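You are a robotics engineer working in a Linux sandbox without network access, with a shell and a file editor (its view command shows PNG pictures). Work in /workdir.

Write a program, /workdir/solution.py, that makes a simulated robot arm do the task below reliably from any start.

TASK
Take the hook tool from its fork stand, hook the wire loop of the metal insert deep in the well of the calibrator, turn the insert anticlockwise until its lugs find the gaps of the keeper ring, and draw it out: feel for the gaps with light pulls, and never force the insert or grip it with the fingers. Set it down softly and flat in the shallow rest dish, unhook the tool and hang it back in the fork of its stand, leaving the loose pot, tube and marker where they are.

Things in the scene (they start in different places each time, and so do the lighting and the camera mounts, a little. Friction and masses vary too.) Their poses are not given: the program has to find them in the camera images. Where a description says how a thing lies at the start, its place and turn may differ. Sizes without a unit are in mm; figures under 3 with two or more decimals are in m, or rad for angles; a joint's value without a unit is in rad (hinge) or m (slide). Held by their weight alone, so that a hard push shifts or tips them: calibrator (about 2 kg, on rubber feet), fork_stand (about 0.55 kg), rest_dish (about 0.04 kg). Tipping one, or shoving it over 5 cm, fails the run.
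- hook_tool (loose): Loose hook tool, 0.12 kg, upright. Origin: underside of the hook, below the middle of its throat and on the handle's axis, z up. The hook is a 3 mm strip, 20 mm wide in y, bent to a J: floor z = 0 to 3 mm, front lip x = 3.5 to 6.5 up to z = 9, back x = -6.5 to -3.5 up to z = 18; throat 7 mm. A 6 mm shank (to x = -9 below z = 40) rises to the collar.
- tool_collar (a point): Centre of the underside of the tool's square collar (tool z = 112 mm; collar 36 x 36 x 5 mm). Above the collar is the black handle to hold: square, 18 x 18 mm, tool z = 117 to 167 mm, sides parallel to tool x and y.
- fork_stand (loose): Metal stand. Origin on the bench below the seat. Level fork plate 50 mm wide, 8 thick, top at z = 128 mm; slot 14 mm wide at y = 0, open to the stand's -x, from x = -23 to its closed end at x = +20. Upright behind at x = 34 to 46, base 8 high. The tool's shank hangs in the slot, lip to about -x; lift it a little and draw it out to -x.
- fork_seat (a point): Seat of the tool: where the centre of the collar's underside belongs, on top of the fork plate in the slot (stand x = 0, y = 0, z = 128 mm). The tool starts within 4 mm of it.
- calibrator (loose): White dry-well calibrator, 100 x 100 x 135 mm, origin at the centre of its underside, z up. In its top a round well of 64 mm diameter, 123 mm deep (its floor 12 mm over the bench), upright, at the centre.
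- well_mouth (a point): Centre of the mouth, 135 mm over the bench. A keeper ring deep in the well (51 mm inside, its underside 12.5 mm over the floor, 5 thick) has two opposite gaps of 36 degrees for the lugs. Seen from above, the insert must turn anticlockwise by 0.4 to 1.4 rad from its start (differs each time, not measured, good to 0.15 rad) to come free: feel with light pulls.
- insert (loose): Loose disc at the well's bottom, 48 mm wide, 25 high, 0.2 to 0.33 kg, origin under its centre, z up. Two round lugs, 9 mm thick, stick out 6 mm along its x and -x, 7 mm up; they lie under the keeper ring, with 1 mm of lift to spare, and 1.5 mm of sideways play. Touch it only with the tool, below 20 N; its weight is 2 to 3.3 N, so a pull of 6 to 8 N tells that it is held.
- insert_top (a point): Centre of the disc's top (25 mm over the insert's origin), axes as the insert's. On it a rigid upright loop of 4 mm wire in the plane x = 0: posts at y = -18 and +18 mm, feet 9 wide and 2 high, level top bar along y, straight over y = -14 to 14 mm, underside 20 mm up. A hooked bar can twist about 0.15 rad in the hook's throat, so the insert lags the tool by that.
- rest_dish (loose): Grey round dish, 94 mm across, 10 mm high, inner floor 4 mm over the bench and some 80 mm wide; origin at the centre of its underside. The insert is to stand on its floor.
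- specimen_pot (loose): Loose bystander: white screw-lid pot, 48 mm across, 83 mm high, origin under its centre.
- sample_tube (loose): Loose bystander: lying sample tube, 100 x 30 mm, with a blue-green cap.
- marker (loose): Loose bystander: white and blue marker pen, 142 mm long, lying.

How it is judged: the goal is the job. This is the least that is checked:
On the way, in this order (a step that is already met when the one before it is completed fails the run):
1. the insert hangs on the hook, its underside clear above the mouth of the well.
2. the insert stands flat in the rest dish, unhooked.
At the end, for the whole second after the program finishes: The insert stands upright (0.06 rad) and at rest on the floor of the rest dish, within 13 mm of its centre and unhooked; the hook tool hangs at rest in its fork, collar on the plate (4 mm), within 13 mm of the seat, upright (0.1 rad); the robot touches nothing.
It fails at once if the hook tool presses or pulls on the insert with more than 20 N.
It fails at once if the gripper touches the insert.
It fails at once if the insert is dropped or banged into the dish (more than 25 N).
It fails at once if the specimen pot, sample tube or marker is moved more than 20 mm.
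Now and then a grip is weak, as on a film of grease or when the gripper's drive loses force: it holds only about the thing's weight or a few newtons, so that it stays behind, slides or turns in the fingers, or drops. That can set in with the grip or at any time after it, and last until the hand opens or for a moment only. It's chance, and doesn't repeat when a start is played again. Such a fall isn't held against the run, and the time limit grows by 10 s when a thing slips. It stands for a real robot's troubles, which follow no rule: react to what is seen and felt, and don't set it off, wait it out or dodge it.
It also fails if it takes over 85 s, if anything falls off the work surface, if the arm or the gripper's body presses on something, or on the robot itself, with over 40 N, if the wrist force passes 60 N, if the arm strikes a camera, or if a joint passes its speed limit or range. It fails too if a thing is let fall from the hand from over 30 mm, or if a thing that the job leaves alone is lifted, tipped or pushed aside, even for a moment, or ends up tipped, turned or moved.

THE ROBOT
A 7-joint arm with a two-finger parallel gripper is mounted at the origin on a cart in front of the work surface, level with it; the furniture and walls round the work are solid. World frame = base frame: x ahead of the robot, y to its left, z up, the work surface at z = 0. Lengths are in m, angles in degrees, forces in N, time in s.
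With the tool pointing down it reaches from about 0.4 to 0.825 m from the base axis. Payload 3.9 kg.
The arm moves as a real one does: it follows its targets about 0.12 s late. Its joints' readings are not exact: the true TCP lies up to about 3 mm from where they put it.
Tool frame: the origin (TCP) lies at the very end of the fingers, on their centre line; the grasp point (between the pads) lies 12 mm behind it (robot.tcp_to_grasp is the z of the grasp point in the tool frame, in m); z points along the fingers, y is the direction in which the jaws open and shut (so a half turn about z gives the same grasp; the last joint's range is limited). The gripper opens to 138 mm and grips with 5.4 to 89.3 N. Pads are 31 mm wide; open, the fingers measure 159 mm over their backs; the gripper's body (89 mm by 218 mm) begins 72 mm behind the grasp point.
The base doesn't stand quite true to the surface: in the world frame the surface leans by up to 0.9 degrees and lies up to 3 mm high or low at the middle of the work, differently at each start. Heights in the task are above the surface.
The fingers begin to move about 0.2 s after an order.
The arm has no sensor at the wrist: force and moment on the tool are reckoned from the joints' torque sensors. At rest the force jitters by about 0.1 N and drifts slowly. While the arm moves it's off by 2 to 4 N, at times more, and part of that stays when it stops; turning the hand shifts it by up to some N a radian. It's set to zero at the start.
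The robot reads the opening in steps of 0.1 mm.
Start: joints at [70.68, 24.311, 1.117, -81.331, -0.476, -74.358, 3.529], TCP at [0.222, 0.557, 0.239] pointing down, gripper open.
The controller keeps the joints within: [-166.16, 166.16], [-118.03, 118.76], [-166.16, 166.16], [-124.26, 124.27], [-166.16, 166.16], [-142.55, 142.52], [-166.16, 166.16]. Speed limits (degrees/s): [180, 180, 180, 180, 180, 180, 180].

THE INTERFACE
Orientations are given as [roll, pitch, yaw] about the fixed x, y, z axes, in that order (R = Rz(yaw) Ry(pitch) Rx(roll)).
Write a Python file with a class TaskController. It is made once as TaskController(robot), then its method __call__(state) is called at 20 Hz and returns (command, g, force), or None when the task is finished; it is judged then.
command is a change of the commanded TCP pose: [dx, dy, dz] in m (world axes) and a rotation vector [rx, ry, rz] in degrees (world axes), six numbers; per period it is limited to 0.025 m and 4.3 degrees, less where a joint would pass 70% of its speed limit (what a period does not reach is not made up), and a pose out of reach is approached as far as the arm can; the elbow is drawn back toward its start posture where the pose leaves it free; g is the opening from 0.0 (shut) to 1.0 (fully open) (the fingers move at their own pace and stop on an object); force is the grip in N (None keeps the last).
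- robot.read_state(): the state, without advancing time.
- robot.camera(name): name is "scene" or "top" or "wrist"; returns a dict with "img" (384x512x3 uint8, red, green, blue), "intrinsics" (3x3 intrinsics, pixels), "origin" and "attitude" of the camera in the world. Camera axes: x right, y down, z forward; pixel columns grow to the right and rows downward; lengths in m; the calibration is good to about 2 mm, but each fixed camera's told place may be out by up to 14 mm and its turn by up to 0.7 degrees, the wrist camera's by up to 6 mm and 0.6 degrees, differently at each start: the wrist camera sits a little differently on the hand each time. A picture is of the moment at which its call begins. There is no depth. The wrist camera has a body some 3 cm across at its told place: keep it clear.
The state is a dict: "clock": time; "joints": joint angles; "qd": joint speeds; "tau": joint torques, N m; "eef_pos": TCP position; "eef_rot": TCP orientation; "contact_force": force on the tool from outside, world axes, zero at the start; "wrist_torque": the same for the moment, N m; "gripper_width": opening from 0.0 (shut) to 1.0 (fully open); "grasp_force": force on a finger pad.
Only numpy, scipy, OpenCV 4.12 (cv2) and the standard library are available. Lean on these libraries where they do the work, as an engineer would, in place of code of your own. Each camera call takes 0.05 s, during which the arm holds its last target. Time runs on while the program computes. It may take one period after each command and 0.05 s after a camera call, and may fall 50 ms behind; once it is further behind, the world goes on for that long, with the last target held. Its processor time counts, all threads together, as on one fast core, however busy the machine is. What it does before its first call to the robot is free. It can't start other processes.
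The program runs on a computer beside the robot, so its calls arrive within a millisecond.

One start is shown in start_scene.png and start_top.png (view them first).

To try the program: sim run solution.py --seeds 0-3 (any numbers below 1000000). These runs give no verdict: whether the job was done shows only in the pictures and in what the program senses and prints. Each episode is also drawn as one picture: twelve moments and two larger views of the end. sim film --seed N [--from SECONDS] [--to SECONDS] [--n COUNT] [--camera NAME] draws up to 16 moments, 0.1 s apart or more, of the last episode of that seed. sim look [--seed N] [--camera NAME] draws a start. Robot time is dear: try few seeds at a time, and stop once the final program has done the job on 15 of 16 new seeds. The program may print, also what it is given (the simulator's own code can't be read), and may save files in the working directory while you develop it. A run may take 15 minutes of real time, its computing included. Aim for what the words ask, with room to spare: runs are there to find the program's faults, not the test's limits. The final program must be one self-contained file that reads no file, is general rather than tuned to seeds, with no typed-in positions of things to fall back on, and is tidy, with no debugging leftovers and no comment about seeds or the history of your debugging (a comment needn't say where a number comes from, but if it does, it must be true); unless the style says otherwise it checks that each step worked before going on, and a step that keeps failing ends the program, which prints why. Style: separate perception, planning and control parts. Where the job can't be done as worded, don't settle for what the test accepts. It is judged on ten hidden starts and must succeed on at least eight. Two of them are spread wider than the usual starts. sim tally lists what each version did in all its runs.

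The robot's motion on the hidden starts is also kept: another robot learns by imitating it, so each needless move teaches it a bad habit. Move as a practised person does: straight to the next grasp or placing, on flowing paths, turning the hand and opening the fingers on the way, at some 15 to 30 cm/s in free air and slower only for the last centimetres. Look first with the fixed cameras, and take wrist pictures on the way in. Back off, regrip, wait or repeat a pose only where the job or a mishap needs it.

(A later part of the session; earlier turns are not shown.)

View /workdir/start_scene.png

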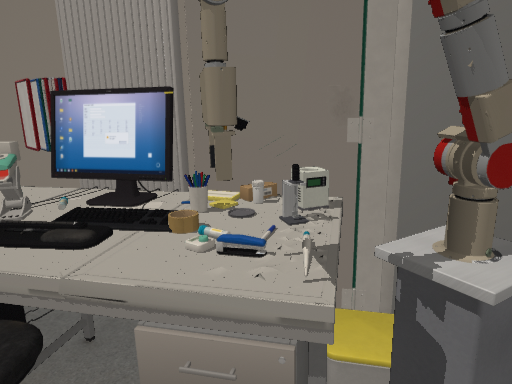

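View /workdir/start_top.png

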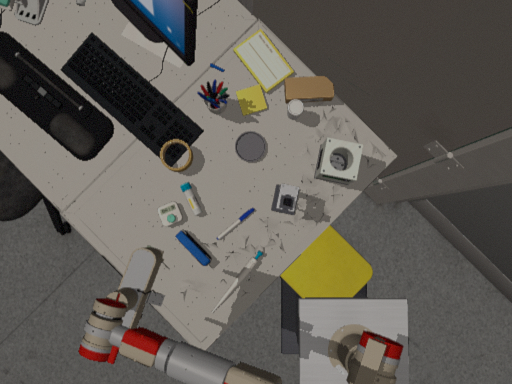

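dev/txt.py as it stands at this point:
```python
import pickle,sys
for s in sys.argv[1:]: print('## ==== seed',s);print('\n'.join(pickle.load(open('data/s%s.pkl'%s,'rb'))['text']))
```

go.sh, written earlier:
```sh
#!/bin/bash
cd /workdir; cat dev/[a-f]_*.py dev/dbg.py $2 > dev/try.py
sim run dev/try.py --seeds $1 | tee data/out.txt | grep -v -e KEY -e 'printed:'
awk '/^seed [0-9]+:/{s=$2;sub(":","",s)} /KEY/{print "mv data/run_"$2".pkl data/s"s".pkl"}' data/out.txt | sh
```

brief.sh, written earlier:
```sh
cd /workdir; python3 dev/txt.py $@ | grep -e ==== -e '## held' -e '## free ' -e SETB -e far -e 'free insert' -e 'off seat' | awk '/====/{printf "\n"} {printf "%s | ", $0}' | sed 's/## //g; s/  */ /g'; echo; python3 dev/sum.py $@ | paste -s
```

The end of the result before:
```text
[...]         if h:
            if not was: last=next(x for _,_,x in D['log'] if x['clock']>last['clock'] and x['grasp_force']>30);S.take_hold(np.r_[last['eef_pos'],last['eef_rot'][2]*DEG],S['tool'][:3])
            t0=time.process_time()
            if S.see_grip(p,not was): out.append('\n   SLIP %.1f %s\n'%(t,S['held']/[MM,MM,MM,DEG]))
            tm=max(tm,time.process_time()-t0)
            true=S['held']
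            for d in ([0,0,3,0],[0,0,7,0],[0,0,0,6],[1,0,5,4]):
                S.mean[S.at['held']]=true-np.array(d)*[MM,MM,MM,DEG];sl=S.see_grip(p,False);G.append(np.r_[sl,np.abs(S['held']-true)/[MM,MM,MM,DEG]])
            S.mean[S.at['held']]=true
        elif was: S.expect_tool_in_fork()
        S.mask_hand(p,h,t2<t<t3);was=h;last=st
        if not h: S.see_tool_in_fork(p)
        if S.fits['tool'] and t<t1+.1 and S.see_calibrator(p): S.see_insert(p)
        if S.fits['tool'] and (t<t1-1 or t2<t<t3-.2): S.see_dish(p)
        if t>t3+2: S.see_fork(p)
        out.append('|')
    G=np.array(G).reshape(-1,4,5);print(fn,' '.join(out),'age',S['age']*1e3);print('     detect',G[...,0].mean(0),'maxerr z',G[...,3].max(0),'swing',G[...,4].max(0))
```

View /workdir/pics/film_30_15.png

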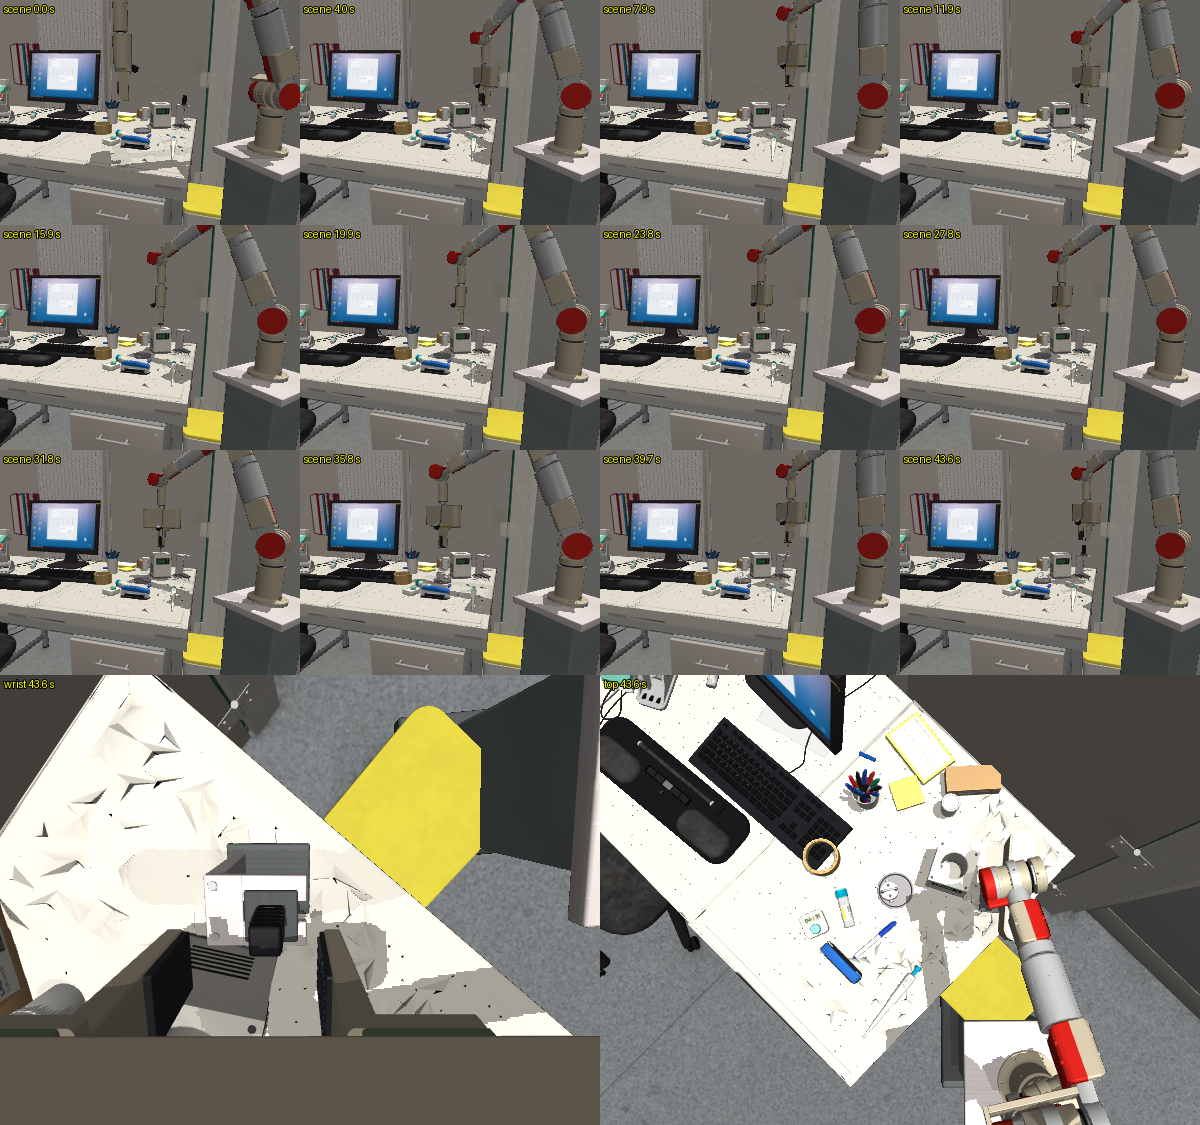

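```bash
cd /workdir; export OMP_NUM_THREADS=1; dev/go.sh 100-105; sh dev/brief.sh 100 101 102 103 104 105
```

```text
seed 100: ran (26.74 s, 0.39 s of it while the program computed)
  peaks (forces smoothed over 0.04 s; joint_speed as a share of its limit): {'wrist_N': 10.4, 'joint_speed': 0.32}
    Done: the insert stands in the dish and the tool hangs in its fork.
seed 101: ran (25.48 s, 0.48 s of it while the program computed)
  peaks (forces smoothed over 0.04 s; joint_speed as a share of its limit): {'wrist_N': 8.52, 'joint_speed': 0.44}
    Done: the insert stands in the dish and the tool hangs in its fork.
seed 102: ran (26.82 s, 0.42 s of it while the program computed)
  peaks (forces smoothed over 0.04 s; joint_speed as a share of its limit): {'wrist_N': 9.47, 'joint_speed': 0.28}
    Done: the insert stands in the dish and the tool hangs in its fork.
seed 103: ran (26.12 s, 0.42 s of it while the program computed)
  peaks (forces smoothed over 0.04 s; joint_speed as a share of its limit): {'wrist_N': 9.63, 'joint_speed': 0.45}
    Done: the insert stands in the dish and the tool hangs in its fork.
seed 104: ran (26.79 s, 0.49 s of it while the program computed)
  peaks (forces smoothed over 0.04 s; joint_speed as a share of its limit): {'wrist_N': 8.66, 'joint_speed': 0.29}
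    Done: the insert stands in the dish and the tool hangs in its fork.
seed 105: ran (25.97 s, 0.53 s of it while the program computed)
  peaks (forces smoothed over 0.04 s; joint_speed as a share of its limit): {'wrist_N': 10.2, 'joint_speed': 0.34}
    Done: the insert stands in the dish and the tool hangs in its fork.
seed 100 drawn, picture: /workdir/pics/film_36_100.png
seed 101 drawn, picture: /workdir/pics/film_36_101.png
seed 102 drawn, picture: /workdir/pics/film_36_102.png
seed 103 drawn, picture: /workdir/pics/film_36_103.png
seed 104 drawn, picture: /workdir/pics/film_36_104.png
seed 105 drawn, picture: /workdir/pics/film_36_105.png
6 run

==== seed 100 | 10.59 free -2.6 [-0.07 -0.09 -4.2 ] | 11.24 held -6.2 [-0.79 -0.33 -2.85] | 14.99 free -2.6 [ 0.53 -0.35 2.09] | 16.89 free insert 0.56 0.65 [589.13 307.88 109.27] | 21.29 free insert 0.74 0.85 [572.88 3.02 3.37] | 25.39 off seat [ 1.01 -0.49 -0.43] | 
==== seed 101 | 9.78 free -1.1 [-0.02 -0.09 -3.68] | 11.03 held -6.8 [-0.5 -0.09 -0.72] | 14.38 free -3.5 [-1.02 1.63 2.08] | 16.18 free insert 0.58 0.6 [601.01 197.52 113.68] | 20.08 free insert 0.81 0.85 [543.18 352.02 3.39] | 24.13 off seat [1.07 0.47 2.13] | 
==== seed 102 | 5.92 far 0.72 [-0.45 -0.79 -9.91 -0.67] | 5.92 far 0.72 [ -0.07 -0.7 -10.87 -0.88] | 5.92 far 0.72 [-0.45 -0.79 -9.91 -0.67] | 5.92 far 0.72 [ 0.72 -0.34 -12.8 -1.81] | 9.57 free -2.1 [-0.89 -0.2 -4.31] | 10.82 held -6.8 [-0.6 0.03 -0.95] | 14.57 free -2.0 [-0.52 0.21 2.11] | 14.57 far 0.61 [ -0.21 -0.65 -10.54 -0.87] | 14.57 far 0.63 [ 0.14 -0.53 -11.39 -1.07] | 14.57 far 0.61 [ -0.21 -0.65 -10.54 -0.87] | 14.57 far 0.61 [ -0.21 -0.65 -10.54 -0.87] | 16.37 free insert 0.56 0.65 [559.68 8.67 107.48] | 21.07 free insert 0.65 0.71 [509.56 396.28 1.77] | 25.47 off seat [0.6 1.41 0.36] | 
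==== seed 103 | 10.03 free -1.0 [-0.03 -0.06 -3.62] | 11.12 held -6.1 [-0.53 -0.13 -0.97] | 14.43 free -2.1 [-0.9 -1.34 2.16] | 16.23 free insert 0.57 0.58 [449.9 104.26 108.69] | 20.38 free insert 0.78 0.85 [626.55 259.09 0.45] | 24.77 off seat [ 0.55 0.13 -0.18] | 
==== seed 104 | 10.24 free -1.3 [ 0.05 -0.08 -3.68] | 11.54 held -6.3 [-0.58 -0.24 -0.49] | 15.59 free -1.1 [-0.31 -0.2 2.07] | 17.34 free insert 0.57 0.65 [574.88 271.45 110.28] | 21.34 free insert 0.82 1.0 [647.36 92.75 -1.05] | 25.44 off seat [0.97 0.41 0.54] | 
==== seed 105 | 10.28 free -0.7 [-0. -0.1 -3.71] | 11.53 held -6.0 [-0.44 -0.01 -0.99] | 14.62 free -2.3 [-0.37 -0.24 2.07] | 16.43 free insert 0.58 0.62 [642.67 97.44 113.05] | 20.38 free insert 0.63 0.71 [608.99 270.21 3.79] | 24.62 off seat [ 1.81 0.08 -0.44] | 
100 grip 45.0 45.0 17.8 17.8	101 grip 44.9 44.9 17.8 17.8	102 grip 45.0 45.0 17.8 17.8	103 grip 45.0 45.0 17.8 17.8	104 grip 44.9 45.0 17.8 17.8	105 grip 44.9 45.0 17.8 17.8
```

View /workdir/pics/m.png

```bash
cd /workdir; export OMP_NUM_THREADS=1; cat dev/sum.py; cp pics/m.png pics/m0.png; python3 dev/txt.py 100 | sed -n 1,200p | grep -v -e votes | head -80
```

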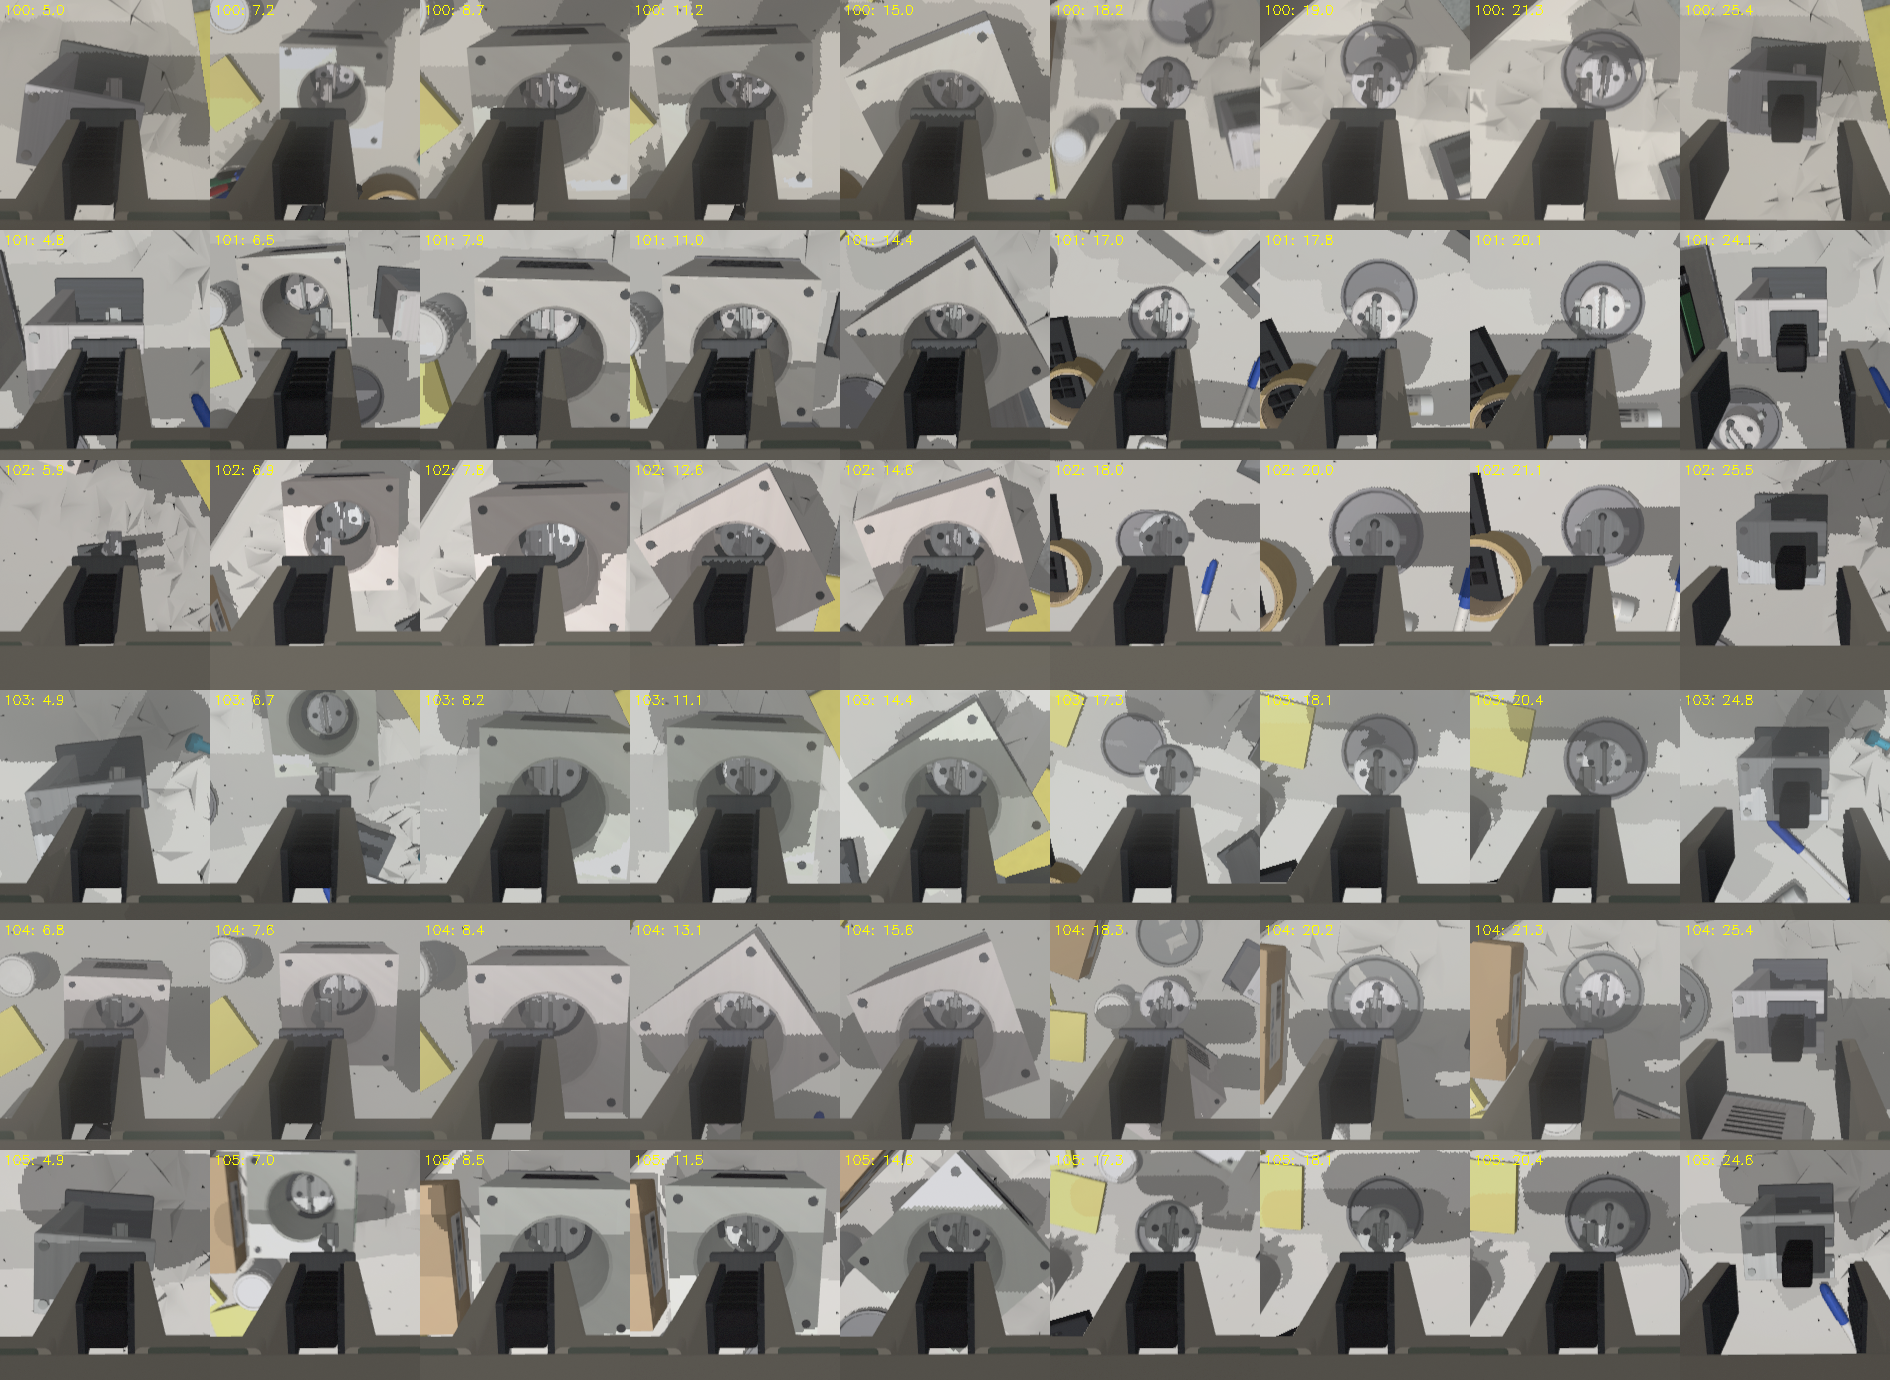

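```text
import pickle,numpy as np,sys,cv2
R=[]
for s in sys.argv[1:]:
    D=pickle.load(open('data/s%s.pkl'%s,'rb'));L=D['log'];g=lambda k:np.array([s[k] for _,_,s in L]);f=g('grasp_force');w=g('gripper_width')*138;i=np.where(f>1)[0];i=np.arange(i[0]+4,i[-1]-2)
    print(s,'grip',f[i].min().round(1),f[i].max().round(1),w[i].min().round(1),w[i].max().round(1))
    P=[p for p in D['pics'] if p['name']=='wrist'][5:];row=[]
    for k in np.linspace(0,len(P)-1,9).round().astype(int):
        im=(255*(P[k]['img'][110:340,125:335]/255.)**.7).astype('uint8');cv2.putText(im,'%s: %.1f'%(s,P[k]['state']['clock']),(3,14),0,.45,(255,255,0));row.append(im)
    R.append(np.hstack(row))
cv2.imwrite('pics/m.png',np.vstack(R)[...,::-1])
## ==== seed 100
0.00 fork stand [0.65]
0.00 calibrator [0.74]
0.00 rest dish [0.92 0.71]
0.00   fit mount True 96 0.97 [-0.06 -3.7  -0.53] [-0.06 -0.02 -0.23] [0.05] [-0. -0.]
0.00 ## take_tool
1.94 acquire stand 0.66
1.94   fit tool True 57 0.77 [436.65 111.8    0.62] [33.67] [-0.4] [0.01 0.  ]
1.94   fit stand False 33 0.33 [435.47 112.08 -14.96] [28.1] [-0.43] [ 0.01 -0.  ]
2.39 jump tool 0.29 0.6 [-2.5   6.25  0.   -4.  ]
2.39   fit tool True 70 0.53 [434.97 118.5    2.11] [33.69] [0.32] [0.13 0.09]
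2.39   fit stand False 48 0.10 [435.58 115.7  -13.21] [29.92] [0.28] [0.15 0.11]
3.04 jump tool 0.22 0.93 [-1.25  6.25  0.    0.  ]
3.04   fit tool True 60 0.97 [435.21 122.13   5.47] [32.95] [0.51] [ 0.06 -0.04]
3.04   fit stand False 41 0.17 [436.6 114.8 -10. ] [31.23] [0.47] [ 0.06 -0.03]
3.04 ## grip_tool
3.69 jump tool 0.66 0.98 [-1.25  2.5   0.    0.  ]
3.69   fit tool True 58 0.95 [434.85 120.85  10.43] [33.27] [0.47] [ 0.02 -0.03]
3.69   fit stand False 32 0.22 [435.45 114.68  -5.51] [30.89] [0.46] [ 0.02 -0.03]
4.99 grip 0.8 [ -0.31  -0.62 -11.53   0.59]
4.99 ## leave_fork
5.74 ## reach_well
7.04 grip 0.87 [ -0.31  -0.73 -10.63   0.59]
7.24 grip 0.93 [ -0.31  -0.63 -10.75   0.59]
7.24 acquire well 0.45
7.24   fit well True 30 0.87 [589.7  308.13  -3.4 ] [-19.17] [0.04] [0. 0.]
7.24   fit insert True 26 0.96 [589.21 308.46   8.71] [-21.19] [0.07] [0. 0.]
7.24 ## enter_well
7.79 grip 0.78 [ -0.31  -0.67 -10.79   0.59]
7.79   fit well True 36 1.00 [589.36 307.6   -2.75] [-18.92] [0.11] [-0.03 -0.03]
7.79   fit insert True 38 1.00 [588.94 307.73   9.24] [-20.96] [0.15] [-0.02 -0.05]
8.69 grip 0.96 [ -0.31  -0.56 -10.78   0.59]
8.69   fit well True 24 1.00 [588.74 307.47  -2.21] [-18.94] [0.2] [-0.   -0.01]
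8.69   fit insert True 20 0.95 [588.18 307.73   9.79] [-20.98] [0.21] [ 0.   -0.01]
8.69 ## hook_insert
10.59 ## free -2.6 [-0.07 -0.09 -4.2 ]
11.24 ## held -6.2 [-0.79 -0.33 -2.85]
11.24 grip 0.91 [ -0.31  -0.57 -10.72   0.59]
11.24 ## free_insert
11.24 likely [0.48 1.19] 0.0
12.24 grip 0.87 [ -0.31  -0.52 -10.81   0.59]
12.24 likely [1.02 1.14] 4.3
14.99 ## free -2.6 [ 0.53 -0.35  2.09]
14.99 grip 0.72 [ -0.31  -0.61 -10.8    0.59]
14.99 ## draw_out
16.89 grip 0.83 [ -0.31  -0.64 -10.77   0.59]
16.89 free insert 0.56 0.65 [589.13 307.88 109.27]
16.89 weight -2.9920344407824113
16.89 ## set_down
18.24 grip 0.76 [ -0.31  -0.65 -11.21   0.59]
18.24 acquire dish 0.82
18.24   fit dish False 84 0.36 [572.74   1.57   1.43] [-0.] [0.21] [ 0.02 -0.02]
19.04 grip 0.85 [ -0.31  -0.66 -11.07   0.59]
19.04   fit dish True 58 0.72 [573.88   2.02  -0.63] [0.] [0.03] [ 0. -0.]
20.19 grip 0.91 [ -0.31  -0.54 -11.14   0.59]
20.19 ## unhook
21.29 grip 0.8 [ -0.31  -0.63 -11.18   0.59]
21.29 free insert 0.74 0.85 [572.88   3.02   3.37]
21.29 ## return_tool
22.79 grip 0.8 [ -0.31  -0.62 -11.47   0.59]
22.79   fit stand False 35 0.51 [437.19 117.11  -5.15] [25.22] [0.11] [0.01 0.03]
23.09 ## hang_tool
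25.39   fit tool True 60 0.97 [435.51 114.2   10.15] [30.19] [0.22] [ 0.03 -0.03]
25.39   fit stand False 41 0.29 [434.68 115.73  -5.32] [25.7] [0.22] [ 0.03 -0.03]
25.39 off seat [ 1.01 -0.49 -0.43]
```

```bash
cd /workdir; export OMP_NUM_THREADS=1; cat dev/lib.py; cat > dev/w.py <<'E'
import pickle,numpy as np,sys,cv2
D=pickle.load(open('data/s%s.pkl'%sys.argv[1],'rb'));names=sys.argv[2].split(',')
ks=sorted({f[0] for f in D['fits'] if f[1] in names});T=[]
for k in ks:
    F=[f for f in D['fits'] if f[0]==k and f[1] in names];c=np.concatenate([f[2] for f in F]).mean(0).astype(int);x,y=np.clip(c-75,0,[362,234])
    im=cv2.resize((255*(D['pics'][k]['img'][y:y+150,x:x+150]/255.)**.7).astype('uint8'),None,fx=4,fy=4,interpolation=cv2.INTER_CUBIC)
    for f in F:
        for p,o in zip(f[2],f[3]): cv2.circle(im,tuple(((p-[x,y]+.5)*4).astype(int).tolist()),2,(0,255,0) if o else (255,0,0),-1)
    cv2.putText(im,'%.2f'%D['pics'][k]['state']['clock'],(3,14),0,.5,(255,255,0));T.append(im)
while len(T)%3:T.append(T[0]*0)
cv2.imwrite('pics/w.png',np.vstack([np.hstack(T[i:i+3]) for i in range(0,len(T),3)])[...,::-1])
E
python3 dev/w.py 100 tool,stand; python3 dev/txt.py 101 102 103 104 105| grep -e ==== -e 'stand' -e 'tool T' -e 'tool F' -e jump -e acquire
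```

View /workdir/pics/w.png

```text
import pickle,time,sys,glob
def LOG(*a): print('   ',*a)
DRAW=[]
def FIT(s,name,pic,px,found,err,good,v):
    ok=found&(np.abs(err)<.7);p=v[s.at[name]]
    print('    fit',name,good,len(px),'%.2f'%ok.mean(),'rms %.2f'%np.sqrt((err[ok]**2).mean()),p[:3]*1e3,p[3:]/DEG,'swell',v[s.at['swell']],'shake',v[s.at['shake']]/DEG)
    c=px.mean(0);r=max(30,np.abs(px-c).max()+8);k=150/r
    im=cv2.warpAffine((255*(pic.colour/255.)**.7*(.8+.2*pic.clear[...,None])).astype('uint8'),np.array([[k,0,150-k*c[0]],[0,k,150-k*c[1]]]),(300,300),flags=cv2.INTER_CUBIC)
    for q,o in zip((px-c)*k+150,ok): cv2.circle(im,tuple(q.round().astype(int).tolist()),1,(0,255,0) if o else (255,0,0),-1)
    DRAW.append(im)
def show(T,n=6):
    T=T+[T[0]*0]*(-len(T)%n);cv2.imwrite('pics/m.png',np.vstack([np.hstack(T[i:i+n]) for i in range(0,len(T),n)])[...,::-1])
exec(''.join(open(f'dev/{f}.py').read() for f in ('a_head','b_perc','c_scene','e_ctrl')))
np.set_printoptions(precision=2,suppress=True,linewidth=200)
pic=lambda w:Picture(w,w['state'],hand_twist(w['state']))
## ==== seed 101
0.00 fork stand [0.84 0.48]
2.38 acquire stand 0.84
2.38 jump tool 0.74 0.96 [-1.25  1.25  0.   -8.  ]
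2.38   fit tool True 54 1.00 [456.61 213.44  14.24] [-4.96] [0.1] [0.04 0.09]
2.38   fit stand True 40 0.95 [458.3  212.91  -4.53] [-5.23] [0.29] [0.05 0.09]
2.48 acquire dish 0.97
2.68   fit tool True 68 0.74 [457.   212.82  11.61] [-5.02] [0.25] [0.05 0.06]
2.68   fit stand True 48 0.98 [458.33 212.67  -4.55] [-5.31] [0.25] [0.04 0.06]
3.28   fit tool True 60 0.70 [457.57 213.04  12.19] [-4.98] [0.25] [0.02 0.06]
3.28   fit stand False 41 0.49 [458.89 212.54  -3.72] [-5.32] [0.2] [0.02 0.05]
3.93 jump tool 0.69 0.99 [-1.25 -1.25  0.    0.  ]
3.93   fit tool True 58 0.86 [457.74 212.42  13.56] [-4.92] [0.15] [-0.01  0.02]
3.93   fit stand True 28 0.82 [459.47 211.48  -2.77] [-5.49] [0.18] [-0.02  0.03]
6.08 acquire well 0.83
21.53   fit stand True 36 0.97 [459.45 210.92  -3.69] [-5.47] [0.17] [-0.03 -0.  ]
24.13   fit tool True 60 0.92 [460.37 211.38  13.83] [-4.62] [0.3] [-0.    0.01]
24.13   fit stand True 41 0.83 [459.36 211.03  -4.64] [-5.41] [0.34] [-0.01  0.  ]
## ==== seed 102
0.00 fork stand [0.75]
2.17 acquire stand 0.76
2.17 jump tool 0.7 0.85 [ 1.25  0.    0.   12.  ]
2.17   fit tool True 55 0.85 [454.02 183.13  13.95] [29.06] [0.11] [-0.04  0.1 ]
2.17   fit stand False 41 0.46 [454.02 182.76  -4.47] [19.92] [0.26] [-0.03  0.11]
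2.27 acquire dish 0.96
2.27 jump dish 0.21 0.68 [1.25 2.5  0.   0.  ]
2.87   fit tool True 60 0.77 [454.96 183.03  11.45] [28.89] [0.05] [0.02 0.01]
2.87   fit stand False 39 0.36 [454.8  181.23  -4.18] [19.89] [0.01] [0.02 0.02]
3.67 jump tool 0.63 1.0 [ 0.   -1.25  0.    0.  ]
3.67   fit tool True 58 0.79 [454.4  183.14  11.07] [28.69] [0.09] [ 0.01 -0.02]
3.67   fit stand False 30 0.23 [453.98 181.25  -4.87] [20.93] [0.08] [ 0.01 -0.02]
5.92 acquire well 0.75
22.72   fit stand True 33 0.91 [456.18 183.04  -5.29] [19.77] [0.15] [0.   0.01]
25.47   fit tool True 60 0.88 [457.48 184.23   9.94] [20.81] [0.05] [ 0.01 -0.02]
25.47   fit stand True 41 0.63 [456.88 182.87  -6.54] [19.9] [0.06] [-0.   -0.01]
## ==== seed 103
0.00 fork stand [0.75 0.51]
2.27 acquire stand 0.78
2.27   fit tool True 62 0.84 [358.1  285.2   14.04] [-18.5] [0.19] [-0.02 -0.01]
2.27   fit stand True 36 0.78 [360.71 283.79  -4.91] [-11.61] [0.39] [-0.01 -0.01]
2.77   fit tool True 63 0.79 [358.39 285.1   12.07] [-18.31] [0.24] [0.   0.01]
2.77   fit stand False 48 0.38 [360.56 284.47  -3.74] [-11.48] [0.21] [-0.02 -0.  ]
3.38   fit tool True 60 0.77 [358.68 284.21  11.6 ] [-18.48] [0.08] [-0.03  0.02]
3.38   fit stand False 41 0.39 [360.75 283.25  -4.18] [-11.86] [-0.01] [-0.04  0.01]
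4.03   fit tool True 59 0.78 [359.02 283.86   9.78] [-18.51] [0.05] [-0.   -0.01]
4.03   fit stand True 27 0.63 [361.22 282.36  -5.26] [-11.81] [-0.15] [-0.   -0.01]
6.28 acquire well 0.69
6.38 acquire dish 0.97
6.38 jump dish 0.23 0.68 [1.25 1.25 0.   0.  ]
6.72 jump well 0.63 0.99 [0.  2.5 0.  0. ]
22.23   fit stand True 36 0.81 [361.36 282.61  -7.22] [-11.67] [0.19] [-0.   -0.01]
24.77   fit tool True 60 0.90 [362.19 282.98   8.51] [-11.44] [0.12] [ 0.02 -0.02]
24.77   fit stand True 41 0.71 [361.62 282.79  -7.16] [-11.64] [0.11] [ 0.02 -0.02]
## ==== seed 104
0.00 fork stand [0.87 0.48]
2.64 acquire stand 0.83
2.64   fit tool True 60 0.97 [496.48 101.55  14.15] [-4.9] [-0.02] [ 0.06 -0.01]
2.64   fit stand True 34 1.00 [498.59 100.32  -5.35] [-6.8] [0.24] [ 0.07 -0.03]
2.79 acquire well 0.7
3.34   fit tool True 60 0.87 [497.43 101.12  11.3 ] [-5.02] [0.2] [ 0.01 -0.03]
3.34   fit stand True 41 0.66 [498.75 100.37  -4.8 ] [-6.82] [0.2] [-0.   -0.03]
4.19   fit tool True 57 0.95 [496.62 101.35  11.84] [-5.13] [0.2] [ 0.01 -0.02]
4.19   fit stand True 28 0.71 [497.99 100.39  -4.1 ] [-6.85] [0.17] [ 0.   -0.02]
6.84 jump well 0.25 0.5 [ 0.  -2.5  0.   0. ]
6.94 acquire dish 0.95
6.94 jump dish 0.36 0.84 [ 1.25 -1.25  0.    0.  ]
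18.29 jump dish 0.42 0.82 [2.5 0.  0.  0. ]
22.79   fit stand True 35 0.86 [498.29 100.15  -5.25] [-6.78] [0.17] [-0.01 -0.01]
25.44 jump tool 0.65 0.92 [ 1.25 -1.25  0.    0.  ]
25.44   fit tool True 57 0.95 [499.32 100.66  10.53] [-6.54] [0.08] [ 0.02 -0.02]
25.44   fit stand True 41 0.63 [498.4  100.37  -6.3 ] [-6.72] [0.11] [ 0.02 -0.02]
## ==== seed 105
0.00 fork stand [0.85 0.53]
2.42 acquire stand 0.8
2.42   fit tool True 62 0.73 [423.31 201.6   16.01] [2.63] [0.12] [-0.03 -0.07]
2.42   fit stand True 29 0.93 [424.16 201.83  -2.14] [-2.04] [0.28] [-0.01 -0.07]
2.73 jump tool 0.39 0.76 [1.25 1.25 0.   0.  ]
2.73   fit tool True 72 0.79 [423.67 201.27  13.69] [2.46] [0.43] [0.09 0.04]
2.73   fit stand True 48 0.85 [424.09 200.91  -1.89] [-2.39] [0.4] [0.05 0.02]
2.83 acquire dish 0.98
2.83 jump dish 0.33 0.75 [1.25 1.25 0.   0.  ]
3.33 jump tool 0.58 1.0 [1.25 2.5  0.   0.  ]
3.33   fit tool True 60 0.92 [424.24 203.23  14.23] [2.51] [0.2] [ 0.09 -0.04]
3.33   fit stand False 38 0.53 [424.72 202.46  -1.87] [-2.04] [0.22] [ 0.09 -0.03]
4.08   fit tool True 58 0.95 [423.71 203.39  16.16] [2.51] [0.29] [ 0.01 -0.02]
4.08   fit stand True 28 0.64 [424.31 202.26   0.08] [-2.3] [0.3] [ 0.01 -0.01]
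6.58 acquire well 0.9
21.98   fit stand False 35 0.51 [424.33 201.51  -1.07] [-2.12] [0.14] [-0.02 -0.01]
24.62 jump tool 0.43 1.0 [2.5  1.25 0.   0.  ]
24.62   fit tool True 60 0.97 [426.12 202.37  15.65] [-2.19] [0.08] [ 0.01 -0.01]
24.62   fit stand False 41 0.27 [423.8  201.97  -1.74] [-2.12] [0.11] [ 0.   -0.02]
```

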